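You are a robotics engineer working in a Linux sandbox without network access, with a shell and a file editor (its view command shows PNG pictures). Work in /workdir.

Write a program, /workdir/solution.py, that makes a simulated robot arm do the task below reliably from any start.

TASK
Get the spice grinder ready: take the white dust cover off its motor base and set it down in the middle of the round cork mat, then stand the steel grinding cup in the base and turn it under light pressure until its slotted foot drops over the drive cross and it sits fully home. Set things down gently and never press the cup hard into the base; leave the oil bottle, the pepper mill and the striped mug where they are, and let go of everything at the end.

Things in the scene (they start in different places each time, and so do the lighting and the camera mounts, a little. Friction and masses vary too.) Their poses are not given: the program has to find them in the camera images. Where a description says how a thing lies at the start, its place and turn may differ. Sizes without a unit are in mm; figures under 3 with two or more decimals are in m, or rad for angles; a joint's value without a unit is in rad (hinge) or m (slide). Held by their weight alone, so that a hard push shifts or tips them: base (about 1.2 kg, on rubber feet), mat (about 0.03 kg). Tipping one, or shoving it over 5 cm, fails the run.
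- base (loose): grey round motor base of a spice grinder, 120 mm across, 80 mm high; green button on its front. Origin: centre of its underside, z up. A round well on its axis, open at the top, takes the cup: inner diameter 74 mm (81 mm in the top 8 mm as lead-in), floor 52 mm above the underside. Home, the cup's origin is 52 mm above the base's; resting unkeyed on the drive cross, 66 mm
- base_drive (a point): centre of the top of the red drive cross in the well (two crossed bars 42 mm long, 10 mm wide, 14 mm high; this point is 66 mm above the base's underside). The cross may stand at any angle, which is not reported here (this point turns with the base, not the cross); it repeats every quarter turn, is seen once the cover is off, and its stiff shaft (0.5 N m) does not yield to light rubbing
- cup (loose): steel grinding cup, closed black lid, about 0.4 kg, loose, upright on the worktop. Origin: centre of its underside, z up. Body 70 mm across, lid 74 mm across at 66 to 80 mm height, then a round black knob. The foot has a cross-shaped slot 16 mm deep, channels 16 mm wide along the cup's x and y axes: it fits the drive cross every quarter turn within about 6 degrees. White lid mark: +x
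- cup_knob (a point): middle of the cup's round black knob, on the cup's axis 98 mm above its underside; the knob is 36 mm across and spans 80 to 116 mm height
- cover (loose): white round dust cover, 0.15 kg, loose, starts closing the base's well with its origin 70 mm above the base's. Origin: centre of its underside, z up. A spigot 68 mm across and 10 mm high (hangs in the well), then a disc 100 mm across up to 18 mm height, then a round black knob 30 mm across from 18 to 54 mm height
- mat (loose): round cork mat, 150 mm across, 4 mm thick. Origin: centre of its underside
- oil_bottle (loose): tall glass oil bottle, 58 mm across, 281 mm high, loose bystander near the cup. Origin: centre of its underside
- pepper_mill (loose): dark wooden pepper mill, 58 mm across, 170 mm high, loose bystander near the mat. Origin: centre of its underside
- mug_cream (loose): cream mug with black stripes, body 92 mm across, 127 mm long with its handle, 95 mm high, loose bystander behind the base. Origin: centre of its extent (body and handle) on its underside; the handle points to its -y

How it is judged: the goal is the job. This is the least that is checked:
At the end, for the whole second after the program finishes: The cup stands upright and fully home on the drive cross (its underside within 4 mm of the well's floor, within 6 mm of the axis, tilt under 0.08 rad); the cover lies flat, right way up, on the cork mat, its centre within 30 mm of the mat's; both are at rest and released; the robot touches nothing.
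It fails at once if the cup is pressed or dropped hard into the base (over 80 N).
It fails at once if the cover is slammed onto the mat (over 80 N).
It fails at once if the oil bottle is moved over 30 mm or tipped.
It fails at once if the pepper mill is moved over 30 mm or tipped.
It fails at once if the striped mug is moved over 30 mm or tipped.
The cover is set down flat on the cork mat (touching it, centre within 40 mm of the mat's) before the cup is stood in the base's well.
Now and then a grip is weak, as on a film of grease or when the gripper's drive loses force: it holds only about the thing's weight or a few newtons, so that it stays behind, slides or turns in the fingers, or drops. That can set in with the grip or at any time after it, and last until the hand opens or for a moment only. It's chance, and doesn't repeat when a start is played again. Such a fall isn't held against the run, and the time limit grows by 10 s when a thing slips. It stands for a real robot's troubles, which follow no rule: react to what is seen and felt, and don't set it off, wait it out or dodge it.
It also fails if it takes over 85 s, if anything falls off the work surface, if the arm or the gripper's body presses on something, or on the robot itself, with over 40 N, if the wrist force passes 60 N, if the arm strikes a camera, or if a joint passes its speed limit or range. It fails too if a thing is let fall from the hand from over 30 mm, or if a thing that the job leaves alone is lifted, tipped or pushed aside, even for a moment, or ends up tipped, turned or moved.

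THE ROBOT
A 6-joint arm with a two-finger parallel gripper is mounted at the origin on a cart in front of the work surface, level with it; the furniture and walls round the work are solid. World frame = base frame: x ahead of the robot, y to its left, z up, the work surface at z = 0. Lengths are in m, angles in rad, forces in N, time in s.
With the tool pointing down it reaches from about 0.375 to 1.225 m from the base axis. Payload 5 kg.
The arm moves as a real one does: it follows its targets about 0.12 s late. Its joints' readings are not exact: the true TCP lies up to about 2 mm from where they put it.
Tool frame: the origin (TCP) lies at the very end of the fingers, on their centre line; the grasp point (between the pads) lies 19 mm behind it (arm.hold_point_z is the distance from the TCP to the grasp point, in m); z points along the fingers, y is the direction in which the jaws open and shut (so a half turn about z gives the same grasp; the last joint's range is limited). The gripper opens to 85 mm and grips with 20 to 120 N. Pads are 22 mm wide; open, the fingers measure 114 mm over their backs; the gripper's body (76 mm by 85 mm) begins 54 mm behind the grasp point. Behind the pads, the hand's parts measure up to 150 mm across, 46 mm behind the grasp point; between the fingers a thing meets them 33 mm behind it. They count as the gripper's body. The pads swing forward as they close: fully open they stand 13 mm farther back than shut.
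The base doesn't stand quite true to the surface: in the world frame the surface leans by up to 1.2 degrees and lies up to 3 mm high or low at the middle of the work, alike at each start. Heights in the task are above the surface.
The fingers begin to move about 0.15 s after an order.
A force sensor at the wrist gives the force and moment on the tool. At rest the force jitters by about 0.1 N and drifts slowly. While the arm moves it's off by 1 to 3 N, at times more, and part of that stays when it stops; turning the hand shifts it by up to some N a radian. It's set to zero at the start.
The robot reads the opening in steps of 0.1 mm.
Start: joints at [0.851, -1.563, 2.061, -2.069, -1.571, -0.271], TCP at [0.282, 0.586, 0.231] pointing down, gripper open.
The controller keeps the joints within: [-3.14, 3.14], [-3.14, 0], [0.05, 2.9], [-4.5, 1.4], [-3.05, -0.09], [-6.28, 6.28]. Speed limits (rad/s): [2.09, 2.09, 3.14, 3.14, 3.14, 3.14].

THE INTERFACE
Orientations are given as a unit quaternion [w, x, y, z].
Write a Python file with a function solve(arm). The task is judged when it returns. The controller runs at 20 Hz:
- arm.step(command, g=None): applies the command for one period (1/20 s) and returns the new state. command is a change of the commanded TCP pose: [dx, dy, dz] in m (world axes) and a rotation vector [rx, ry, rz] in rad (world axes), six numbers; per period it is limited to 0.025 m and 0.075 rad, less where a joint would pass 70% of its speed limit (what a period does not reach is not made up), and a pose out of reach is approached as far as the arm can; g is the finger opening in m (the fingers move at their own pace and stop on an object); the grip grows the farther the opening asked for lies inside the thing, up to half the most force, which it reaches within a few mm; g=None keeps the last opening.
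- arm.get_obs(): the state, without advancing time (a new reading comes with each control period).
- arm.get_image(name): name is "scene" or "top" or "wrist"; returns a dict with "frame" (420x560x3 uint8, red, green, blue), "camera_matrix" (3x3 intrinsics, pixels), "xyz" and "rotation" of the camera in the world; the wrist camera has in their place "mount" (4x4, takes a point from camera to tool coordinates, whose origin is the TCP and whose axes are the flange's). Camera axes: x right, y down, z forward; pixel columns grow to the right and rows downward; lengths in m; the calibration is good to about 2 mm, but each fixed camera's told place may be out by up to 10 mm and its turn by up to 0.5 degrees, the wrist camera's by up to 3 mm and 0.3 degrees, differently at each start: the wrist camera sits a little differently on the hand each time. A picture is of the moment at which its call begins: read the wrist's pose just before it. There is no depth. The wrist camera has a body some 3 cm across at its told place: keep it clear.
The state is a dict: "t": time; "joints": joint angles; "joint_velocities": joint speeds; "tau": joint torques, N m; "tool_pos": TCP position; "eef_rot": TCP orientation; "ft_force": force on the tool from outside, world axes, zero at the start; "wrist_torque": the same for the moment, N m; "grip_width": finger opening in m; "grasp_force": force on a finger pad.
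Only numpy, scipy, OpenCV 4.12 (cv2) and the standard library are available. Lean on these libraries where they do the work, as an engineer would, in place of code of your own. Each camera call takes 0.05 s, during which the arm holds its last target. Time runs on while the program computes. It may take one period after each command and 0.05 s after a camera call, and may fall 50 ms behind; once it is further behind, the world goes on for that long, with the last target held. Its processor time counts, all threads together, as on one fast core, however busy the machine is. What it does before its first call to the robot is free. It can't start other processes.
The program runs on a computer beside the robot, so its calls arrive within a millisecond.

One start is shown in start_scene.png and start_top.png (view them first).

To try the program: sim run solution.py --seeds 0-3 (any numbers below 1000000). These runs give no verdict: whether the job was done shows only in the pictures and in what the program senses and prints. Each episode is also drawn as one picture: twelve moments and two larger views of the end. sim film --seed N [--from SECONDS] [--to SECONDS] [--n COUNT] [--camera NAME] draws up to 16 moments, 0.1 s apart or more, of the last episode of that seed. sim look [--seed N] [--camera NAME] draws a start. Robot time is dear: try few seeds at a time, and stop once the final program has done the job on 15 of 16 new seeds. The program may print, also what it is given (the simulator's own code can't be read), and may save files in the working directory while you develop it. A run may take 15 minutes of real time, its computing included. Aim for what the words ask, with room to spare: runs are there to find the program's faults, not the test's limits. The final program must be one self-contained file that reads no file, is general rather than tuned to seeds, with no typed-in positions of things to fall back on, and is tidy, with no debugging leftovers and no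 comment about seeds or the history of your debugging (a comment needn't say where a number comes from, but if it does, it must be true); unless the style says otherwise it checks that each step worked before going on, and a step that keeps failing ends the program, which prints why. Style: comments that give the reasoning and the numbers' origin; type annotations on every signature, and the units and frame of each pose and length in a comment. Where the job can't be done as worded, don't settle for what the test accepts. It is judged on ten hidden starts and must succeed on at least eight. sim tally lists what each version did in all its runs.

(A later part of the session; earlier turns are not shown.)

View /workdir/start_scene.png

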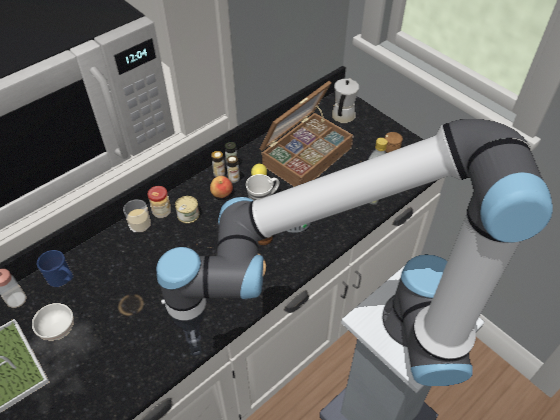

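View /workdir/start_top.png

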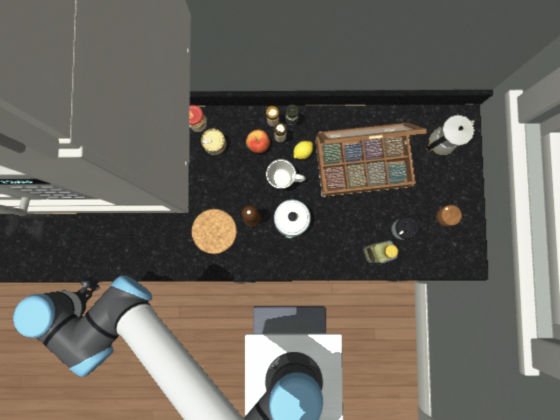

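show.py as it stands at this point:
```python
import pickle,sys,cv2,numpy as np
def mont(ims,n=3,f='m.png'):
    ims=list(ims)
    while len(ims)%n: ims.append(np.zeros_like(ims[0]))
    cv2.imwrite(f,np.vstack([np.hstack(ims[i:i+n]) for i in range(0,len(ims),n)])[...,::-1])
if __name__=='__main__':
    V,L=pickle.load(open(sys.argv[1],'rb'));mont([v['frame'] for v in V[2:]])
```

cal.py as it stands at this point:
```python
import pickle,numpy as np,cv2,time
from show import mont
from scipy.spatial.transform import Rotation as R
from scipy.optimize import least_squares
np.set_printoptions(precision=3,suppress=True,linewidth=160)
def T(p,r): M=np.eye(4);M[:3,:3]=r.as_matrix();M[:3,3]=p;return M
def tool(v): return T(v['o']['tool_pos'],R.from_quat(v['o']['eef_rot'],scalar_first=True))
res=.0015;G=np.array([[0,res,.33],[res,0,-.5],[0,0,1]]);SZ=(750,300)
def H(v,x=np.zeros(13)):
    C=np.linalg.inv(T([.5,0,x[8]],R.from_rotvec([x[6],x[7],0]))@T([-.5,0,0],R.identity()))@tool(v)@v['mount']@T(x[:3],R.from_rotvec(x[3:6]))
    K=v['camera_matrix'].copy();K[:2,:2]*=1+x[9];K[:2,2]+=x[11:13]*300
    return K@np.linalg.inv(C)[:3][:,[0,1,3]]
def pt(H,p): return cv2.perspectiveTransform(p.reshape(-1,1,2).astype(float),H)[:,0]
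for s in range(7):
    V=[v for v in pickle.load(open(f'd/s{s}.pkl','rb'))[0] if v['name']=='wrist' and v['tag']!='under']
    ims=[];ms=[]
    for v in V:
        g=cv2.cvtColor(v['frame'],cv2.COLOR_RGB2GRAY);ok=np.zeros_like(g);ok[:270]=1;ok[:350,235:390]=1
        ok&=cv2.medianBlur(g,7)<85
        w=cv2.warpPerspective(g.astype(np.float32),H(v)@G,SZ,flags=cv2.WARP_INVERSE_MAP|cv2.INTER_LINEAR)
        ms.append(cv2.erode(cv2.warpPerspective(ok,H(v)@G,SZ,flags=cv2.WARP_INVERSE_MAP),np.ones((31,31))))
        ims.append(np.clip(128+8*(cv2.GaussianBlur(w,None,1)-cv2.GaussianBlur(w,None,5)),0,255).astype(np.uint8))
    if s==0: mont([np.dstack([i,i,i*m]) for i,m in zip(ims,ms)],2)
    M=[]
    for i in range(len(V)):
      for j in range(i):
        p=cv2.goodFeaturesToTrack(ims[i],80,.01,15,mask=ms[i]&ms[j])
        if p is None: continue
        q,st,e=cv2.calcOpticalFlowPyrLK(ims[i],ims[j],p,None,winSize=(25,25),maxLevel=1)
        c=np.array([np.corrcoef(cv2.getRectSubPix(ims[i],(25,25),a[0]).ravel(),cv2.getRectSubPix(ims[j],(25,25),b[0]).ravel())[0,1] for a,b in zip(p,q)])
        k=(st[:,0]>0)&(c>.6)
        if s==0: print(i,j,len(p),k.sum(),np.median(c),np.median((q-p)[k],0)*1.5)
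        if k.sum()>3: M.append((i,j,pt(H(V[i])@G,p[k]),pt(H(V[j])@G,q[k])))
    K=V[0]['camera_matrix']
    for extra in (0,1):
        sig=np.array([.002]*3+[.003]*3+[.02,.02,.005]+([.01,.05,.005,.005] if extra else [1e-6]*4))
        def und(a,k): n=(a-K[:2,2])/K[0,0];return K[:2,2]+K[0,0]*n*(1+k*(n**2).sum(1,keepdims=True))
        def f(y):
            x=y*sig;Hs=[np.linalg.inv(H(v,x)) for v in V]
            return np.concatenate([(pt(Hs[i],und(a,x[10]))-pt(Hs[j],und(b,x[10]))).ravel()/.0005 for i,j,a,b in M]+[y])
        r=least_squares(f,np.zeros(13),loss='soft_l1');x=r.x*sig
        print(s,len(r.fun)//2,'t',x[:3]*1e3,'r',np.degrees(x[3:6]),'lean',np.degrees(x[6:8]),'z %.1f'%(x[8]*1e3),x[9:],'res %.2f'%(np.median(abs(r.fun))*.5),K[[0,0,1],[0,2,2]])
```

```bash
cd /workdir; cat > solution.py <<'E'
"""Get the spice grinder ready: dust cover onto the cork mat, cup home in the base.

The arm photographs the worktop, calibrates itself on the stone's speckle and finds the
things. It carries cover and cup by their knobs, round the bystanders and under the wall
cabinet, sets them down by feel, and turns the cup on the drive cross until it drops.

Units are m, rad, s and N unless a comment says otherwise. Frames:
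  world  the robot's base frame, in which it reports poses and takes commands;
  work   the world frame levelled so that the worktop is z = 0, with the joints' reading
         errors taken out;
  tool   origin at the TCP, z along the fingers, y along the jaws' travel.
A "pose" is [x, y, z, yaw] of the TCP in the work frame with the fingers pointing down;
yaw is the heading of the tool's x axis. A "place" is [x, y, z] of the centre of a thing's
underside in the work frame. Sizes are the task's unless marked as measured or chosen.
"""
from __future__ import annotations

import itertools
from typing import Any, Callable, NamedTuple, Sequence

import cv2
import numpy as np
from scipy.ndimage import convolve1d
from scipy.optimize import least_squares
from scipy.sparse import csr_matrix
from scipy.sparse.csgraph import dijkstra
from scipy.spatial.transform import Rotation

Array = np.ndarray


class Failure(Exception):
    """The job cannot go on."""


class Retry(Exception):
    """A step did not work, but the thing can be found and gripped afresh."""


# ----------------------------------------------------------------------------- the things

def arc(middle: float, half: float, count: int) -> Array:
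    """Angles (rad) round a thing's axis, 0 facing the camera; the arguments are degrees."""
    return np.radians(middle + half * ((2 * np.arange(count) + 1) / count - 1))


class Rim(NamedTuple):
    """A stretch of a circular edge that shows clearly in pictures."""
    radius: float  # m from the thing's axis
    height: float  # m above its underside
    angles: Array  # rad, see arc()
    sign: int      # +1 if brighter inside than outside, -1 if darker


class Load(NamedTuple):
    """A thing that is carried by its knob."""
    name: str
    radius: float          # m, at its widest
    knob_width: float      # m
    knob_foot: float       # m above its underside
    rims: tuple[Rim, ...]  # the first stays in sight when the thing is held


# Cover: the black knob against the white disc. Cup: the steel wall, from lid to foot.
COVER = Load("cover", 0.050, 0.030, 0.018,
             (Rim(0.015, 0.018, arc(0, 60, 24), -1), Rim(0.015, 0.054, arc(180, 80, 24), -1)))
CUP = Load("cup", 0.037, 0.036, 0.080,
           (Rim(0.037, 0.066, arc(0, 50, 30), -1), Rim(0.035, 0.0, arc(0, 60, 30), 1)))
LID_RIMS = (Rim(0.037, 0.066, arc(0, 80, 40), -1),)    # the lid, seen against the base
BASE_RIMS = (Rim(0.060, 0.080, arc(180, 120, 60), 1),)  # its top, against the worktop
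MAT_RIMS = (Rim(0.075, 0.004, arc(0, 180, 48), 1),)

# Heights, m, work frame.
MAT_TOP = 0.004
WELL_FLOOR = 0.052
CROSS_TOP = 0.066
COVER_SEAT = 0.070
BASE_TOP = 0.080
CARRY_HEIGHT = 0.110   # a load's underside: 15 mm over the mug, 30 mm over the base
TRAVEL_HEIGHT = 0.195  # the empty hand's TCP: over every knob, wrist under the cabinet
OVERFLY_HEIGHT = 0.33  # TCP 50 mm over the oil bottle
TIP_GAP = 0.006        # m, fingertips to knob's foot: leaves 30 mm of knob on the pads

# Each thing as upright cylinders (radius, top), m from its place. The bottle is square in
# the pictures, hence half its diagonal; the mug's radius takes in its handle at any turn.
BULK = {
    "bottle": ((0.041, 0.235), (0.022, 0.281)),
    "mill": ((0.029, 0.170),),
    "mug": ((0.081, 0.095),),
    "base": ((0.060, 0.080),),
    "cover": ((0.050, 0.018), (0.015, 0.054)),
    "cup": ((0.037, 0.080), (0.018, 0.116)),
    "mat": (),
}

# The fixed furniture, m, work frame, measured in the camera pictures.
CABINET_CORNER = (0.49, 0.24, 0.59)  # the wall cabinet fills all beyond it in x, y and z
WORKTOP_X = (0.33, 0.80)             # from the front edge to the jars along the back
WORKTOP_Y = (-0.56, 0.64)
# Where the TCP may travel: over the worktop, short of the tea box's lid and the window sill.
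TRAVEL_X = (0.36, 0.66)
TRAVEL_Y = (-0.48, 0.56)

# Survey poses, in front of the cabinet. They are spread out so that the bottle cannot hide
# a thing from all of them, and turned so that the camera's offset on the hand shows.
SURVEY = ((0.32, 0.42, 0.46, 1.9), (0.37, 0.18, 0.46, 2.8),
          (0.41, -0.06, 0.46, 3.5), (0.42, -0.29, 0.42, 4.3))

PERIOD = 0.05  # s
OPEN = 0.085   # m, the fingers' full opening
ATTEMPTS = 4   # per step; more would not fit in the time limit


# ------------------------------------------------------------- kinematics and calibration

# Denavit-Hartenberg rows (d m, a m, alpha rad) of a UR10e's first five joints; the model
# reproduces the poses that this arm reports.
LINKS = ((0.181, 0.0, np.pi / 2), (0.0, -0.613, 0.0), (0.0, -0.571, 0.0),
         (0.174, 0.0, np.pi / 2), (0.120, 0.0, -np.pi / 2))

# Expected sizes of the errors that calibration finds: the wrist camera's shift (3, m) and
# turn (3, rad) in its own frame, the worktop's lean (2, rad) and height (m) in the world
# frame, and the reading errors of joints 2 to 5 (rad).
ERROR_SIZES = np.array([0.002] * 3 + [0.004] * 3 + [0.015, 0.015, 0.006] + [0.004] * 4)


def transform(shift: Sequence[float], turn: Rotation) -> Array:
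    """The 4x4 matrix that turns, then shifts (m)."""
    matrix = np.eye(4)
    matrix[:3, :3], matrix[:3, 3] = turn.as_matrix(), shift
    return matrix


def told_tool(state: dict[str, Any]) -> Array:
    """Tool to world (4x4, m) as the robot reports it."""
    return transform(state["tool_pos"], Rotation.from_quat(state["eef_rot"], scalar_first=True))


def wrist_frame(joints: Array) -> Array:
    """Fifth link to world (4x4, m) for the first five joint angles (rad)."""
    frame = np.eye(4)
    for angle, (d, a, alpha) in zip(joints, LINKS):
        c, s, ca, sa = np.cos(angle), np.sin(angle), np.cos(alpha), np.sin(alpha)
        frame = frame @ np.array([[c, -s * ca, s * sa, a * c], [s, c * ca, -c * sa, a * s],
                                  [0, sa, ca, d], [0, 0, 0, 1]])
    return frame


def work_from_world(errors: Array, joints: Array | None) -> Array:
    """Told world to true work frame (4x4, m); give the joints for what rides on the hand."""
    level = transform([0, 0, errors[8]], Rotation.from_rotvec([errors[6], errors[7], 0]))
    if joints is None:
        return level
    told = np.asarray(joints)[:5]
    return level @ wrist_frame(told + np.r_[0, errors[9:]]) @ np.linalg.inv(wrist_frame(told))


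class View(NamedTuple):
    """A picture and where it was taken."""
    rgb: Array
    grey: Array           # 0 to 255, NaN where the gripper is in the way
    intrinsics: Array     # 3x3, pixels
    told: Array           # camera to world as reported, 4x4, m
    joints: Array | None  # rad; None for a fixed camera

    def camera(self, errors: Array) -> Array:
        """Camera to work frame (4x4, m)."""
        return work_from_world(errors, self.joints) @ self.told

    def homography(self, errors: Array) -> Array:
        """Worktop [x, y] (m, work frame) to pixels (3x3)."""
        return self.intrinsics @ np.linalg.inv(self.camera(errors))[:3, [0, 1, 3]]


def mapped(homography: Array, points: Array) -> Array:
    """2-D points (N x 2) taken through a homography."""
    return cv2.perspectiveTransform(points.reshape(-1, 1, 2).astype(float), homography)[:, 0]


def speckle_matches(views: Sequence[View], errors: Array) -> list[tuple[int, int, Array, Array]]:
    """Spots of the worktop seen twice: (view, other view, pixels, other pixels)."""
    cell, window = 0.0015, (21, 21)  # m per plan pixel, near the camera's own; patch, pixels
    plan_to_work = np.array([[0, cell, WORKTOP_X[0]], [cell, 0, WORKTOP_Y[0]], [0, 0, 1]])
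    size = (int(np.ptp(WORKTOP_Y) / cell), int(np.ptp(WORKTOP_X) / cell))
    warps = [view.homography(errors) @ plan_to_work for view in views]
    plans, masks = [], []
    for view, warp in zip(views, warps):
        plan = cv2.warpPerspective(np.nan_to_num(view.grey, nan=255), warp, size, borderValue=255,
                                   flags=cv2.WARP_INVERSE_MAP | cv2.INTER_LINEAR)
        level = cv2.GaussianBlur(plan, None, 4)  # dividing by it takes out exposure and shade
        speckle = cv2.GaussianBlur(plan, None, 1) / (level + 1) - 1
        plans.append(np.clip(128 + 300 * speckle, 0, 255).astype(np.uint8))
        masks.append(cv2.erode((level < 110).astype(np.uint8), np.ones(window)))  # dark stone
    matches = []
    for i, j in itertools.combinations(range(len(views)), 2):
        here = cv2.goodFeaturesToTrack(plans[i], 60, 0.01, 20, mask=masks[i] & masks[j])
        if here is None:
            continue
        there, tracked, _ = cv2.calcOpticalFlowPyrLK(plans[i], plans[j], here, None,
                                                     winSize=window, maxLevel=2)
        likeness = [cv2.matchTemplate(cv2.getRectSubPix(plans[i], window, a[0]),
                                      cv2.getRectSubPix(plans[j], window, b[0]),
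                                      cv2.TM_CCOEFF_NORMED)[0, 0] if ok else 0
                    for a, b, ok in zip(here, there, tracked[:, 0])]
        good = np.array(likeness) > 0.85  # true matches were measured at 0.9 and more
        if good.any():
            matches.append((i, j, mapped(warps[i], here[good]), mapped(warps[j], there[good])))
    return matches


def calibrate(views: Sequence[View]) -> Array:
    """The errors (see ERROR_SIZES) with which all wrist views agree about the worktop."""
    noise = 0.0002  # m, a little over the measured scatter of a match
    matches = speckle_matches(views, np.zeros_like(ERROR_SIZES))

    def misfit(scaled: Array) -> Array:
        back = [np.linalg.inv(view.homography(scaled * ERROR_SIZES)) for view in views]
        gaps = [(mapped(back[i], a) - mapped(back[j], b)).ravel() / noise
                for i, j, a, b in matches]
        return np.concatenate(gaps + [scaled])  # the last keeps unobservable errors small

    fit = least_squares(misfit, np.zeros_like(ERROR_SIZES), loss="soft_l1", ftol=1e-4)
    if sum(len(match[2]) for match in matches) < 50 or np.median(np.abs(fit.fun)) > 2:
        raise Failure("the wrist camera could not be calibrated on the worktop")
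    return fit.x * ERROR_SIZES


# --------------------------------------------------------------------------------- vision

def grid(*axes: Sequence[float]) -> Array:
    """Every combination of the axes' values, one per row."""
    return np.stack(np.meshgrid(*axes, indexing="ij"), axis=-1).reshape(-1, len(axes))


def steps(low: float, high: float, step: float) -> Array:
    """Evenly spaced values with both ends included."""
    return np.arange(low, high + step / 2, step)


def around(place: Array, reach: float, step: float) -> Array:
    """A level square of places, `reach` (m) to each side of a place and `step` (m) apart."""
    return place + grid(steps(-reach, reach, step), steps(-reach, reach, step), [0.0])


class Probe:
    """Reads one view on circles round many trial places at once."""

    def __init__(self, view: View, errors: Array, places: Array) -> None:
        camera = view.camera(errors)
        projection = view.intrinsics @ np.linalg.inv(camera)[:3]
        toward = camera[:2, 3] - places[:, :2]
        toward /= np.linalg.norm(toward, axis=1, keepdims=True) + 1e-9
        self.view = view
        # Homogeneous pixels of each place, and of 1 m toward the camera, aside and up.
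        self.origin = (projection[:, :3] @ places.T + projection[:, 3:]).astype(np.float32)
        self.toward = (projection[:, :2] @ toward.T).astype(np.float32)
        self.aside = (projection[:, :2] @ (toward[:, ::-1] * [-1, 1]).T).astype(np.float32)
        self.up = projection[:, 2:3].astype(np.float32)

    def ring(self, image: Array, radius: float, height: float, angles: Array) -> Array:
        """Image values (angles x places) `radius` out and `height` up (m); NaN if unseen."""
        turn = angles.astype(np.float32)[:, None, None]
        pixels = (self.origin + height * self.up
                  + radius * np.cos(turn) * self.toward + radius * np.sin(turn) * self.aside)
        return cv2.remap(image, pixels[:, 0] / pixels[:, 2], pixels[:, 1] / pixels[:, 2],
                         cv2.INTER_LINEAR, borderValue=np.nan)

    def share(self, image: Array, radius: float, heights: Sequence[float], angles: Array) -> Array:
        """The mean, per place, over rings at several heights (m)."""
        return np.mean([self.ring(image, radius, h, angles) for h in heights], axis=(0, 1))

    def colour(self, low: tuple[int, int, int], high: tuple[int, int, int]) -> Array:
        """An image that is 1 within a range of OpenCV hue, saturation and value, else 0."""
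        inside = cv2.inRange(cv2.cvtColor(self.view.rgb, cv2.COLOR_RGB2HSV), low, high) > 0
        return np.where(np.isnan(self.view.grey), np.nan, inside).astype(np.float32)


# How much each trial place on the worktop looks like a thing, up to 1: its colour where its
# body would be, less that colour just outside. The colour ranges were read off the pictures.
ROUND, SIDES = arc(0, 180, 12), arc(0, 180, 2)


def like_mat(probe: Probe) -> Array:
    """A flat disc of cork."""
    cork = probe.colour((8, 50, 90), (32, 190, 255))
    inside = probe.share(cork, 0.068, [MAT_TOP], ROUND) + probe.share(cork, 0.03, [MAT_TOP], SIDES)
    return inside / 2 - probe.share(cork, 0.084, [MAT_TOP], ROUND)


def like_covered_base(probe: Probe) -> Array:
    """A white disc round a dark knob, at the height of the base."""
    white = probe.colour((0, 0, 130), (180, 50, 255))
    return (probe.share(white, 0.045, [0.088], ROUND) - probe.share(white, 0.008, [0.115], SIDES)
            - probe.share(white, 0.072, [BASE_TOP], arc(180, 90, 6)))


def like_bottle(probe: Probe) -> Array:
    """A yellow cap high over a column of oil."""
    cap = probe.colour((19, 110, 120), (33, 255, 255))
    oil = probe.colour((24, 55, 45), (42, 190, 255))
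    column = [0.03, 0.09, 0.15]
    return (probe.share(cap, 0.009, [0.27], arc(0, 180, 4)) + probe.share(oil, 0.015, column, SIDES)
            - probe.share(cap, 0.03, [0.27], SIDES) - probe.share(oil, 0.05, column, SIDES)) / 2


def like_mill(probe: Probe) -> Array:
    """A narrow column of dark wood."""
    wood = probe.colour((3, 85, 18), (18, 255, 175))
    column = [0.01, 0.04, 0.09, 0.12, 0.145]
    return probe.share(wood, 0.014, column, SIDES) - probe.share(wood, 0.038, column, SIDES)


def like_mug(probe: Probe) -> Array:
    """A pale round mouth with nothing dark in it."""
    pale = probe.colour((0, 0, 95), (180, 60, 255))
    mouth = probe.share(pale, 0.039, [0.095], ROUND) + probe.share(pale, 0.01, [0.095], SIDES)
    return mouth / 2 - probe.share(pale, 0.055, [0.095], arc(180, 110, 8))


def like_cup(probe: Probe) -> Array:
    """A grey wall, brighter than the lid above it and the worktop below it."""
    front, grey = arc(0, 60, 5), probe.view.grey
    wall = probe.ring(grey, 0.035, 0.028, front)
    dark = np.maximum(probe.ring(grey, 0.033, 0.078, front), probe.ring(grey, 0.044, 0.0, front))
    brighter = np.clip(2 * np.log((wall + 5) / (dark + 5)), -1, 1).mean(axis=0)
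    neutral = probe.colour((0, 0, 0), (180, 60, 255))
    black_top = (probe.ring(grey, 0.008, 0.116, front) < wall).mean(axis=0)
    return brighter * black_top * probe.share(neutral, 0.035, [0.028], front)


def spot(name: str, like: Callable[[Probe], Array], views: Sequence[View], errors: Array,
         places: Array) -> Array:
    """The place that looks most like a thing over all views, good to a few mm."""
    # A view that cannot see a place, or in which it is hidden, does not count against it.
    total = sum(np.fmax(like(Probe(view, errors, places)), 0) ** 2 for view in views)
    if total.max() < 0.6:  # less than one clear sighting
        raise Failure(f"the {name} was not found")
    near = np.linalg.norm(places - places[total.argmax()], axis=1) < 0.02
    return places[near & (total > 0.85 * total.max())].mean(axis=0)


def contrast(rims: Sequence[Rim], probe: Probe, width: float) -> Array:
    """Contrast (rims x places, -1 to 1) between `width` (m) inside and outside each rim."""
    rows = []
    for rim in rims:
        inner = probe.ring(probe.view.grey, rim.radius - width, rim.height, rim.angles)
        outer = probe.ring(probe.view.grey, rim.radius + width, rim.height, rim.angles)
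        rows.append(np.nan_to_num(rim.sign * (inner - outer) / (inner + outer + 20)).mean(axis=0))
    return np.array(rows)


CLEAR_EDGE = 0.1  # least contrast at which a rim counts as seen


def fit_rims(rims: Sequence[Rim], view: View, errors: Array, places: Array) -> tuple[float, Array]:
    """The best of some places 2 mm apart, refined to 0.2 mm: (weakest contrast, place)."""
    for width in (0.002, 0.001):  # m: the places' spacing first, then about a pixel
        seen = contrast(rims, Probe(view, errors, places), width)
        best = np.clip(seen, 0, 1).prod(axis=0).argmax()  # every rim has to show
        place = places[best]
        places = around(place, 0.002, 0.0002)
    return float(seen[:, best].min()), place


def find_things(views: Sequence[View], errors: Array) -> dict[str, Array]:
    """The starting place of everything that matters."""
    free = grid(steps(*WORKTOP_X, 0.006), steps(*WORKTOP_Y, 0.006), [0.0])
    things = {}
    for name, like in (("base", like_covered_base), ("mat", like_mat), ("bottle", like_bottle),
                       ("mill", like_mill), ("mug", like_mug), ("cup", like_cup)):
        things[name] = spot(name, like, views, errors, free)
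        # No two things share a spot, which spares the faint ones from look-alikes.
        free = free[np.linalg.norm(free - things[name], axis=1) > 0.06]
    things["cover"] = things["base"] + [0, 0, COVER_SEAT]
    trials = around(things["mat"], 0.012, 0.002)
    fits = [fit_rims(MAT_RIMS, view, errors, trials) for view in views if view.joints is not None]
    things["mat"] = max(fits, key=lambda fit: fit[0])[1]
    return things


# ------------------------------------------------------------------------------- planning

YAWS = np.radians(steps(-120, 270, 15))  # keeps joint 6 in range, the cup's turn included
LEAST_GAP = 0.006                        # m, about the error of a bystander's place

Cylinder = tuple[Array, float, Array, Array]  # [x, y], radius, bottom, top; m, work frame


def robot_bulk(poses: Array, load: Load | None) -> list[Cylinder]:
    """Upright cylinders that enclose hand, camera, wrist, forearm and load at each pose."""
    xy, z = poses[:, :2], poses[:, 2]
    tool_x = np.c_[np.cos(poses[:, 3]), np.sin(poses[:, 3])]
    tool_y = tool_x[:, ::-1] * [1, -1]
    parts = [(xy, 0.050, z + 0.05, z + 0.35),                                  # body and flange
             (xy + 0.052 * tool_y, 0.026, z, z + 0.12),                        # open fingers
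             (xy - 0.052 * tool_y, 0.026, z, z + 0.12),
             (xy + 0.081 * tool_x - 0.014 * tool_y, 0.026, z + 0.115, z + 0.19)]  # camera
    if load:
        parts.append((xy, load.radius, z - TIP_GAP - load.knob_foot, z))

    # With the tool down, the wrist's axes lie 0.29 m over the TCP. The forearm starts
    # 0.135 m to the right of the wrist and climbs toward the elbow.
    shoulder, upper, fore = LINKS[0][0], -LINKS[1][1], -LINKS[2][1]
    offset, wrist = LINKS[3][0], LINKS[4][0]
    distance = np.linalg.norm(xy, axis=1)
    pan = np.arctan2(xy[:, 1], xy[:, 0]) - np.arcsin(offset / distance)
    out, right = np.c_[np.cos(pan), np.sin(pan)], np.c_[np.sin(pan), -np.cos(pan)]
    run, rise = np.sqrt(distance ** 2 - offset ** 2) - wrist, z + 0.29 - shoulder
    span = np.hypot(run, rise)
    slope = (np.arccos((fore ** 2 + span ** 2 - upper ** 2) / (2 * fore * span))
             - np.arctan2(rise, run))
    for aside, along in ((0, 0), (0.08, 0), (0.16, 0), (0.135, 0.07), (0.135, 0.14)):
        centre = xy + aside * right - (wrist + along * np.cos(slope))[:, None] * out
        height = z + 0.29 + along * np.sin(slope)
        parts.append((centre, 0.055, height - 0.055, height + 0.055))
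    return parts


def clearance(poses: Array, things: dict[str, Array], load: Load | None = None) -> Array:
    """The least gap (m) from robot and load to the things and the cabinet at each pose."""
    gap = np.full(len(poses), np.inf)
    for centre, radius, bottom, top in robot_bulk(poses, load):
        x, y = centre.T.astype(np.float32)
        beside = np.hypot(np.maximum(CABINET_CORNER[0] - x, 0), np.maximum(CABINET_CORNER[1] - y, 0))
        gap = np.minimum(gap, np.maximum(beside - radius, CABINET_CORNER[2] - top))
        for name, place in things.items():
            apart = np.sqrt((x - float(place[0])) ** 2 + (y - float(place[1])) ** 2) - radius
            for width, height in BULK[name]:
                gap = np.minimum(gap, np.maximum(apart - width, bottom - place[2] - height))
    return gap


def crowding(gap: Array) -> Array:
    """A cost that is 0 from a 45 mm gap (m) up, steep below, and infinite under LEAST_GAP."""
    return np.where(gap < LEAST_GAP, np.inf, (np.maximum(0.045 - gap, 0) / 0.012) ** 2)


def yaw_costs(xy: Array, heights: Sequence[float], sweep: float, things: dict[str, Array]) -> Array:
    """The crowding, for each of YAWS, of working over [x, y] (m, work frame).

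    The TCP goes between two `heights` (m) and the yaw then decreases by up to `sweep` (rad).
    """
    trials = grid(YAWS, np.linspace(0, sweep, 9), np.linspace(*heights, 6))
    poses = np.c_[np.tile(xy, (len(trials), 1)), trials[:, 2], trials[:, 0] - trials[:, 1]]
    return crowding(clearance(poses, things).reshape(len(YAWS), -1).min(axis=1))


def plan(start: Array, xy: Array, end_costs: Array, things: dict[str, Array],
         load: Load | None) -> Array:
    """Poses of a short, roomy, level path to [x, y] (m, work frame), at the best end yaw."""
    axes = (steps(*TRAVEL_X, 0.02), steps(*TRAVEL_Y, 0.02), [start[2]], YAWS)
    seconds = np.array([0.08, 0.08, 0.2])  # about what one grid step in x, y and yaw takes
    nodes = grid(*axes)
    cost = 1 + crowding(clearance(nodes, things, load))
    cost[np.linalg.norm(nodes[:, :2], axis=1) < 0.39] = np.inf  # the reach begins at 0.375 m
    index = np.arange(len(nodes)).reshape(len(axes[0]), len(axes[1]), len(YAWS))
    moves = grid(*[[-1, 0, 1]] * 3)
    # Padding with the edge turns a move off the grid into a harmless one along its border.
    neighbours = np.lib.stride_tricks.sliding_window_view(
        np.pad(index, 1, mode="edge"), (3, 3, 3)).reshape(len(nodes), len(moves))
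    weights = cost[neighbours] * np.linalg.norm(moves * seconds + 1e-6, axis=1)
    graph = csr_matrix((weights.ravel(), neighbours.ravel(),
                        np.arange(0, weights.size + 1, len(moves))))
    first = np.linalg.norm(nodes - start, axis=1).argmin()
    total, previous = dijkstra(graph, indices=first, return_predecessors=True)
    ends = index[np.abs(axes[0] - xy[0]).argmin(), np.abs(axes[1] - xy[1]).argmin()]
    ranking = total[ends] + 3 * end_costs  # the hand works some 3 s at the path's end
    if not np.isfinite(ranking.min()):
        raise Failure(f"there is no clear path to {np.round(xy, 3)}")
    chain = [ends[ranking.argmin()]]
    while chain[-1] != first:
        chain.append(previous[chain[-1]])
    return np.vstack([nodes[chain[-2:0:-1]], [*xy, *nodes[chain[0], 2:]]])


# --------------------------------------------------------------------------------- motion

FREE_SPEED = 0.35   # m/s; with YAW_SPEED it keeps the joints under 70 % of their limits
LOAD_SPEED = 0.20   # m/s; a cup let go at this speed lacks the energy to topple
YAW_SPEED = 1.2     # rad/s
FEEL_SPEED = 0.008  # m/s; the arm's 0.12 s lag then overruns a contact by 1 mm at most
TOUCH = 3.0         # N, clear of the sensor's error in slow motion
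BUMP = 15.0         # N, clear of a load's weight and the sensor's error in fast motion


class Hand:
    """The arm seen as a downward hand that is posed in the work frame."""

    def __init__(self, arm: Any) -> None:
        self.arm = arm
        self.state = arm.get_obs()
        self.errors = np.zeros_like(ERROR_SIZES)
        self.target = told_tool(self.state)  # the controller's target, tool to world, 4x4, m
        self.pose = self.measured()          # the pose last asked for
        self.opening = OPEN                  # m, the opening last asked for
        self.load: Load | None = None

    def measured(self) -> Array:
        """The pose the hand has now, its yaw within half a turn of 0."""
        tool = work_from_world(self.errors, self.state["joints"]) @ told_tool(self.state)
        return np.r_[tool[:3, 3], np.arctan2(tool[1, 0], tool[0, 0])]

    def force(self) -> Array:
        """The force on the tool (N, world axes)."""
        return np.array(self.state["ft_force"])

    def step(self, pose: Array) -> None:
        """Ask for a pose for one period, and notice if the load has left the fingers."""
        wanted = transform(pose[:3], Rotation.from_euler("xz", [np.pi, pose[3]]))
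        target = np.linalg.inv(work_from_world(self.errors, self.state["joints"])) @ wanted
        turn = Rotation.from_matrix(target[:3, :3] @ self.target[:3, :3].T).as_rotvec()
        self.state = self.arm.step(np.r_[target[:3, 3] - self.target[:3, 3], turn], self.opening)
        self.target, self.pose = target, np.array(pose, float)
        if self.load and self.state["grip_width"] < self.load.knob_width - 0.005:
            raise Retry(f"the {self.load.name} slipped out of the fingers")

    def hold(self, periods: int) -> Array:
        """Stay put; returns the mean force meanwhile (N, world axes)."""
        forces = []
        for _ in range(periods):
            self.step(self.pose)
            forces.append(self.force())
        return np.mean(forces, axis=0)

    def settle(self) -> None:
        """Wait for the lagging arm to stop, and make up what the controller left out."""
        for _ in range(20):
            self.step(self.pose)
            if np.abs(self.state["joint_velocities"]).max() < 0.006:  # rad/s
                if np.abs(told_tool(self.state) - self.target).max() < 0.002:  # m and rad
                    return
                self.target = told_tool(self.state)

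    def follow(self, poses: Sequence[Sequence[float]], speed: float = FREE_SPEED) -> None:
        """Move smoothly through poses at up to `speed` (m/s), then come to rest."""
        path = np.vstack([self.pose, poses])
        legs = np.diff(path, axis=0)
        times = np.r_[0, np.cumsum(np.maximum(np.linalg.norm(legs[:, :3], axis=1) / speed,
                                              np.abs(legs[:, 3]) / YAW_SPEED) + 1e-6)]
        ticks = np.arange(-2 * PERIOD, times[-1] + 4 * PERIOD, PERIOD)
        track = np.column_stack([np.interp(ticks, times, column) for column in path.T])
        window = np.hanning(9)  # spreads each change of speed over 0.4 s
        before = self.force()
        for pose in convolve1d(track, window / window.sum(), axis=0, mode="nearest"):
            self.step(pose)
            if np.linalg.norm(self.force() - before) > BUMP:
                self.halt()
                raise Retry("the hand met something unexpected")
        self.settle()

    def halt(self) -> None:
        """Pull the target back to where the hand is, so that the lag presses no further."""
        self.step(np.r_[self.measured()[:3], self.pose[3]])

    def go_to_height(self, z: float, speed: float = LOAD_SPEED) -> None:
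        """Move the TCP straight up or down to z (m, work frame) at `speed` (m/s)."""
        self.follow([[*self.pose[:2], z, self.pose[3]]], speed)

    def set_fingers(self, opening: float) -> None:
        """Ask for an opening (m) and wait until the fingers have stopped."""
        self.opening = opening
        self.hold(5)  # they start 0.15 s late
        for _ in range(30):
            width = self.state["grip_width"]
            self.hold(1)
            if abs(self.state["grip_width"] - width) < 0.0003:
                return

    def feel_down(self, lowest: float, free: Array) -> bool:
        """Creep down until the load is borne (True) or the TCP is at `lowest` (m, work frame).

        `free` is the force read with the load hanging freely (N, world axes).
        """
        while self.force()[2] - free[2] < TOUCH:
            if self.pose[2] < lowest:
                return False
            self.step(self.pose + np.r_[self.give_way(free), -FEEL_SPEED * PERIOD, 0])
        self.halt()
        return True

    def give_way(self, free: Array) -> Array:
        """A small shift [x, y] (m, work frame) that yields to a push from the side."""
        push = (self.force() - free)[:2]
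        excess = push - np.clip(push, -TOUCH, TOUCH)
        return np.clip(excess * 2e-5, -0.0002, 0.0002)

    def look(self, camera: str = "wrist") -> View:
        """Take a picture; the hand must be at rest for a wrist picture to match its pose."""
        state = self.arm.get_obs()
        image = self.arm.get_image(camera)
        rgb, intrinsics = image["frame"], np.array(image["camera_matrix"])
        grey = cv2.cvtColor(rgb, cv2.COLOR_RGB2GRAY).astype(np.float32)
        if camera != "wrist":
            turn = Rotation.from_quat(image["rotation"], scalar_first=True)
            return View(rgb, grey, intrinsics, transform(image["xyz"], turn), None)
        # The open gripper's outline in the wrist pictures, pixels, with a margin.
        outline = np.array([[25, 420], [80, 335], [145, 325], [180, 268], [232, 268], [232, 345],
                            [255, 372], [375, 372], [390, 345], [388, 268], [440, 268],
                            [480, 325], [560, 338], [560, 420]])
        grey[cv2.fillPoly(np.zeros(grey.shape, np.uint8), [outline], 1) > 0] = np.nan
        return View(rgb, grey, intrinsics, told_tool(state) @ image["mount"], state["joints"])


# -------------------------------------------------------------------------------- the job

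PRESS = 6.0               # N on the cross: the cup's 4 N weight and a little more
TURN_SPEED = 0.3          # rad/s; the lagging arm stops well within the 12 degree fit
SWEEP = np.radians(110)   # a quarter turn always passes a fit; the rest is margin


class Job:
    """The task's steps, and what is known about the things."""

    def __init__(self, arm: Any) -> None:
        self.hand = Hand(arm)
        self.things: dict[str, Array] = {}  # places
        self.hang_bias = 0.0                # m, what hang() would misread on the present grip

    def others(self, *names: str) -> dict[str, Array]:
        """The places of all things but the named ones."""
        return {name: place for name, place in self.things.items() if name not in names}

    def survey(self) -> None:
        """Calibrate, find the things, and come down to travel height over the base."""
        hand = self.hand
        top = hand.look("top")  # the arm starts out of this camera's way
        views = [hand.look()]
        climb = [[*hand.pose[:2], OVERFLY_HEIGHT + 0.03, hand.pose[3] + 0.3]]
        for pose in SURVEY:
            hand.follow(climb + [pose])
            views.append(hand.look())
            climb = []
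        hand.errors = calibrate(views)
        self.things = find_things(views + [top, hand.look("scene")], hand.errors)

        xy = self.things["base"][:2]
        heights = (COVER_SEAT + COVER.knob_foot, OVERFLY_HEIGHT)
        costs = yaw_costs(xy, heights, 0, self.others("base", "cover"))
        if not np.isfinite(costs.min()):
            raise Failure("there is no room for the hand over the base")
        yaw = YAWS[np.argmin(3 * costs + np.abs(YAWS - np.pi) / YAW_SPEED)]
        hand.follow([[*xy, OVERFLY_HEIGHT + 0.02, yaw], [*xy, TRAVEL_HEIGHT, yaw]])

    def travel(self, xy: Array, lowest: float, ignore: Sequence[str], sweep: float = 0.0) -> None:
        """Go level to [x, y], turned so that the TCP can sink to `lowest` (m, work frame).

        `ignore` names what the hand will work on there; `sweep` (rad) is its turn there.
        """
        hand = self.hand
        costs = yaw_costs(xy, (lowest, hand.pose[2]), sweep, self.others(*ignore))
        standing = self.others(hand.load.name) if hand.load else self.others(*ignore)
        hand.follow(plan(hand.pose, xy, costs, standing, hand.load),
                    LOAD_SPEED if hand.load else FREE_SPEED)

    def off_axis(self, places: Array, name: str) -> Array:
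        """The level distance (m) of one or more places from a thing's axis."""
        return np.linalg.norm(places[..., :2] - self.things[name][:2], axis=-1)

    def in_well(self, load: Load) -> bool:
        """Whether a load was last seen within the 6.5 mm play that the well's mouth allows."""
        return bool(self.off_axis(self.things[load.name], "base") < 0.0065)

    def locate(self, load: Load, view: View, reach: float) -> bool:
        """Find a load standing within `reach` (m) of its last known place, and note it."""
        errors = self.hand.errors
        trials = around(self.things[load.name], reach, 0.002)
        # One picture gives no depth, so each trial stands on whatever is under it.
        from_base = self.off_axis(trials, "base")
        trials[:, 2] = np.select(
            [from_base < 0.0065, from_base < 0.06, self.off_axis(trials, "mat") < 0.075],
            [COVER_SEAT, BASE_TOP, MAT_TOP], 0.0)
        fits = [fit_rims(load.rims, view, errors, trials)]
        if load is CUP and from_base.min() < 0.0065:  # the well would hide the cup's foot
            fits += [fit_rims(LID_RIMS, view, errors, self.things["base"] + [[0, 0, z]])
                     for z in (WELL_FLOOR, CROSS_TOP)]
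        seen, place = max(fits, key=lambda fit: fit[0])
        if seen > CLEAR_EDGE:
            self.things[load.name] = place
        return seen > CLEAR_EDGE

    def measure_base(self, view: View) -> None:
        """Refine the base's place in a picture from straight above it."""
        trials = around(self.things["base"], 0.012, 0.002)
        seen, self.things["base"] = fit_rims(BASE_RIMS, view, self.hand.errors, trials)
        if seen < CLEAR_EDGE:
            raise Failure("the base's rim cannot be made out")

    def approach(self, load: Load) -> None:
        """Bring the open hand over a load and measure the load's place from there."""
        for reach in (0.02, 0.12, 0.02, 0.12):
            place = self.things[load.name]
            sweep = SWEEP if load is CUP and self.in_well(CUP) else 0.0
            self.travel(place[:2], place[2] + load.knob_foot, [load.name, "base"], sweep)
            if (self.locate(load, self.hand.look(), reach)
                    and self.off_axis(place, load.name) < 0.012):
                return
        raise Failure(f"the {load.name} cannot be seen standing upright")

    def grip(self, load: Load) -> None:
        """Take a load by its knob from above."""
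        hand, place = self.hand, self.things[load.name]
        z = place[2] + load.knob_foot + TIP_GAP
        hand.opening = load.knob_width + 0.026  # room to spare, and less way to close
        hand.follow([[*place[:2], min(z + 0.05, hand.pose[2]), hand.pose[3]],
                     [*place[:2], z, hand.pose[3]]], LOAD_SPEED)
        hand.set_fingers(load.knob_width - 0.010)  # far enough inside for the full grip
        if abs(hand.state["grip_width"] - load.knob_width) > 0.004:
            raise Retry(f"the fingers missed the {load.name}'s knob")
        hand.load, self.hang_bias = load, 0.0
        self.hang_bias = self.hang(load) - (load.knob_foot + TIP_GAP)

    def hang(self, load: Load) -> float:
        """How far (m) the held load's underside is seen below the TCP: it may have slid."""
        hand = self.hand
        hangs = load.knob_foot + steps(-0.006, 0.040, 0.0005)  # the knob's 36 mm, and a margin
        places = hand.measured()[:3] - np.outer(hangs, [0, 0, 1])
        seen = contrast(load.rims[:1], Probe(hand.look(), hand.errors, places), 0.0006)[0]
        if seen.max() < CLEAR_EDGE:
            raise Retry(f"the {load.name} does not hang straight in the fingers")
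        return float(hangs[seen.argmax()]) - self.hang_bias

    def lift(self, load: Load) -> None:
        """Raise a load to carrying height; if it slides on the way, put it back."""
        hang = load.knob_foot + TIP_GAP
        self.hand.go_to_height(CARRY_HEIGHT + hang)
        if self.hang(load) - hang > 0.005:
            self.set_down(load, self.things[load.name][2], self.things[load.name][2])
            raise Retry(f"the {load.name} slid in the fingers")

    def set_down(self, load: Load, highest: float, lowest: float) -> Array:
        """Lower a load until it is borne, expected between two heights (m, work frame).

        Returns the force read while it still hung freely (N, world axes).
        """
        hand = self.hand
        hand.go_to_height(highest + self.hang(load) + 0.005, 0.12)
        free = hand.hold(3)
        if not hand.feel_down(lowest + load.knob_foot - 0.004, free):
            raise Retry(f"nothing was felt under the {load.name}")
        return free

    def let_go(self) -> None:
        """Open the fingers and rise straight to travel height."""
        hand = self.hand
        hand.load = None
        hand.set_fingers(0.056)  # 10 mm clear of either knob on each side
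        hand.opening = OPEN
        hand.go_to_height(TRAVEL_HEIGHT)

    def move_cover(self) -> None:
        """Take the cover to the middle of the mat and see that it lies there."""
        self.approach(COVER)
        if self.off_axis(self.things["cover"], "mat") < 0.008:
            return
        self.grip(COVER)
        self.lift(COVER)
        self.travel(self.things["mat"][:2], MAT_TOP + COVER.knob_foot, ["cover"])
        self.set_down(COVER, MAT_TOP, MAT_TOP)
        self.things["cover"] = np.r_[self.hand.pose[:2], MAT_TOP]
        self.let_go()
        if (not self.locate(COVER, self.hand.look(), 0.02)
                or self.off_axis(self.things["cover"], "mat") > 0.008):
            raise Retry("the cover is not lying in the middle of the mat")

    def inspect_well(self) -> None:
        """Measure the uncovered base's axis and see that the red cross is on it."""
        self.travel(self.things["base"][:2], TRAVEL_HEIGHT, ["base"])
        view = self.hand.look()
        self.measure_base(view)
        red = (view.rgb[..., 0] > 1.3 * view.rgb[..., 1]).astype(np.float32)
        probe = Probe(view, self.hand.errors, self.things["base"][None])
        if not probe.share(red, 0.006, [CROSS_TOP], ROUND)[0] > 0.5:
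            raise Retry("the drive cross is not seen in the well")

    def turn_home(self, free: Array) -> None:
        """Turn the cup on the cross under light pressure, and follow it down when it drops.

        `free` is the force read with the cup hanging freely (N, world axes).
        """
        hand = self.hand
        last_yaw = hand.pose[3] - SWEEP
        while hand.measured()[2] - self.hang(CUP) > WELL_FLOOR + 0.003:
            resting = hand.measured()[2]
            while hand.measured()[2] > resting - 0.002:
                if hand.pose[3] < last_yaw:
                    raise Retry("the cup did not drop within a quarter turn")
                borne = hand.force()[2] - free[2]
                rise = np.clip((borne - PRESS) * 1.5e-5, -0.0002, 0.0002)
                turn = TURN_SPEED * PERIOD if borne > TOUCH else 0.0
                hand.step(hand.pose + np.r_[hand.give_way(free), rise, -turn])
            if not hand.feel_down(WELL_FLOOR + CUP.knob_foot - 0.004, free):
                raise Retry("the well's floor was not felt")
            hand.hold(2)

    def cup_is_home(self) -> bool:
        """Whether the cup was last seen on the well's floor."""
        return self.in_well(CUP) and abs(self.things["cup"][2] - WELL_FLOOR) < 0.002

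    def seat_cup(self) -> None:
        """Stand the cup in the well, turn it home and see that it stays there."""
        self.approach(CUP)
        if self.cup_is_home():
            return
        self.grip(CUP)
        if not self.in_well(CUP):
            self.lift(CUP)
            self.travel(self.things["base"][:2], WELL_FLOOR + CUP.knob_foot, ["cup", "base"], SWEEP)
        self.turn_home(self.set_down(CUP, BASE_TOP - 0.004, WELL_FLOOR))
        self.things["cup"] = np.r_[self.hand.pose[:2], WELL_FLOOR]
        self.let_go()
        if not (self.locate(CUP, self.hand.look(), 0.004) and self.cup_is_home()):
            raise Retry("the cup is not seen fully home")

    def persist(self, action: Callable[[], None]) -> None:
        """Do a step, and begin it afresh with an open hand if it did not work."""
        hand = self.hand
        for _ in range(ATTEMPTS):
            try:
                action()
                return
            except Retry as trouble:
                print(f"{hand.state['t']:.1f} s: {trouble}")
                if hand.load:
                    self.things[hand.load.name][:2] = hand.measured()[:2]
                self.let_go()
        raise Failure(f"{action.__name__} failed {ATTEMPTS} times")


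def solve(arm: Any) -> None:
    """Do the job, or print why it could not be done."""
    job = Job(arm)
    try:
        job.survey()
        for action in (job.move_cover, job.inspect_well, job.seat_cup):
            job.persist(action)
    except (Failure, Retry) as reason:
        print(f"Stopped: {reason}.")
    else:
        print("Done: the cover is on the mat and the cup is home.")
E
cat > off.py <<'E'
import pickle,sys,time,numpy as np,cv2
import solution as S
from show import mont
np.set_printoptions(precision=4,suppress=True,linewidth=170)
class A:
    def __init__(s,v): s.v=v
    def get_obs(s): return s.v['o']
    def get_image(s,n): return s.v
def view(v): return S.Hand(A(v)).look(v['name'])
def draw(v,e,things):
    im=v.rgb.copy();P=v.intrinsics@np.linalg.inv(v.camera(e))[:3]
    for n,p in things.items():
        for r,h in (S.BULK[n] or ((.075,0),))+(((.03,0),) if n in('bottle','mill') else ()):
            a=np.linspace(0,6.28,30);q=P@np.c_[p[0]+r*np.cos(a),p[1]+r*np.sin(a),a*0+p[2]+h,a*0+1].T
            if (q[2]>.02).all(): cv2.polylines(im,[(q[:2]/q[2]).T.round().astype(np.int32)],True,(255,0,255),1)
    return im
def margins(W,e,th):
    free=S.grid(S.steps(*S.WORKTOP_X,.006),S.steps(*S.WORKTOP_Y,.006),[0.]);out=''
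    for n,l in (("base",S.like_covered_base),("mat",S.like_mat),("bottle",S.like_bottle),("mill",S.like_mill),("mug",S.like_mug),("cup",S.like_cup)):
        t=sum(np.fmax(l(S.Probe(v,e,free)),0)**2 for v in W);d=np.linalg.norm(free-th[n],axis=1)
        out+='%s(%.3f,%.3f) %.1f/%.1f  '%(n,*th[n][:2],t.max(),t[d>.05].max());free=free[d>.06]
    return out
if __name__=='__main__':
    ims=[]
    for s in range(7):
        V=[view(v) for v in pickle.load(open(f'd/s{s}.pkl','rb'))[0] if v['tag']=='survey' or (v['tag'],v['name'])==('start','top')]
        t=time.process_time();e=S.calibrate([v for v in V if v.joints is not None]);t1=time.process_time()
        th=S.find_things(V,e);t2=time.process_time()
        st=np.r_[th['cup'][:2],.196,S.YAWS[S.yaw_costs(th['cup'][:2],(.08,.2),0,{'bottle':th['bottle']}).argmin()]]
        p=S.plan(st,th['base'][:2],S.YAWS*0,{k:v for k,v in th.items() if k not in('cup','cover')},S.CUP)
        print(s,'%.2f %.2f %.2f'%(t1-t,t2-t1,time.process_time()-t2),len(p),margins(V,e,th));ims.append(draw(V[2],e,th))
    mont(ims)
    R=pickle.load(open(f'd/c0.pkl','rb'))[0];e=S.calibrate([view(v) for v in R if v['tag'] in('cal','cup')]);print(e)
    for v in R:
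        if v['tag']=='cover': print(S.fit_rims(S.COVER.rims,view(v),e,S.around(np.array([.453,.006,.07]),.02,.002)),S.fit_rims(S.BASE_RIMS,view(v),e,S.around(np.array([.453,.006,.0]),.02,.002)))
        if v['tag']=='cup': print(S.fit_rims(S.CUP.rims,view(v),e,S.around(np.array([.47,-.225,0]),.12,.002)))
    # cabinet underside from the tilted views
    R=pickle.load(open(f'd/s0.pkl','rb'))[0];v=view(R[2]);C=v.camera(e*0)
    for u in ((300,361),(300,168)):
        d=C[:3,:3]@np.linalg.solve(v.intrinsics,[*u,1]);print([C[:3,3]+d*(x-C[0,3])/d[0] for x in (.93,.95)])
E
python3 off.py
```

View /workdir/m.png

```text
0 0.12 0.20 0.03 19 base(0.531,0.043) 1.4/0.3  mat(0.470,-0.232) 1.6/0.7  bottle(0.396,0.409) 2.8/0.7  mill(0.555,-0.329) 1.7/1.2  mug(0.663,0.097) 1.3/1.2  cup(0.516,0.404) 1.0/0.3  
1 0.12 0.18 0.02 19 base(0.536,0.030) 2.4/0.6  mat(0.411,-0.297) 3.1/0.8  bottle(0.503,0.508) 2.0/0.7  mill(0.501,-0.207) 3.0/1.2  mug(0.690,0.049) 1.5/0.9  cup(0.428,0.398) 2.0/0.4  
2 0.11 0.17 0.03 11 base(0.444,0.007) 3.7/0.6  mat(0.442,0.243) 3.7/0.7  bottle(0.528,-0.341) 1.7/0.9  mill(0.493,0.376) 3.1/1.0  mug(0.600,0.016) 3.3/0.9  cup(0.468,-0.222) 2.2/1.0  
3 0.13 0.17 0.03 12 base(0.570,0.004) 2.3/0.6  mat(0.439,-0.233) 2.4/0.7  bottle(0.450,0.313) 2.7/0.7  mill(0.486,-0.110) 3.5/1.0  mug(0.730,0.035) 2.2/1.2  cup(0.550,0.236) 1.5/0.3  
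4 0.12 0.17 0.03 22 base(0.522,-0.002) 2.4/0.8  mat(0.456,-0.247) 2.8/0.8  bottle(0.522,0.138) 2.0/0.7  mill(0.501,-0.122) 3.1/1.2  mug(0.666,0.064) 1.1/0.7  cup(0.564,0.254) 1.0/0.2  
5 0.12 0.17 0.03 31 base(0.492,0.010) 2.8/0.3  mat(0.414,0.280) 3.5/0.8  bottle(0.474,-0.266) 2.2/0.6  mill(0.491,0.170) 4.4/1.0  mug(0.630,0.022) 2.2/1.2  cup(0.399,-0.363) 1.1/0.6  
6 0.11 0.17 0.03 33 base(0.500,0.087) 3.2/0.4  mat(0.551,0.292) 2.7/0.8  bottle(0.459,-0.311) 2.4/0.6  mill(0.645,0.352) 1.9/1.2  mug(0.645,0.097) 1.7/1.2  cup(0.423,-0.449) 2.0/0.5  
Traceback (most recent call last):
  File "/workdir/off.py", line 33, in <module>
    R=pickle.load(open(f'd/c0.pkl','rb'))[0];e=S.calibrate([view(v) for v in R if v['tag'] in('cal','cup')]);print(e)
                                               ~~~~~~~~~~~^^^^^^^^^^^^^^^^^^^^^^^^^^^^^^^^^^^^^^^^^^^^^^^^^^
  File "/workdir/solution.py", line 224, in calibrate
    raise Failure("the wrist camera could not be calibrated on the worktop")
solution.Failure: the wrist camera could not be calibrated on the worktop
```

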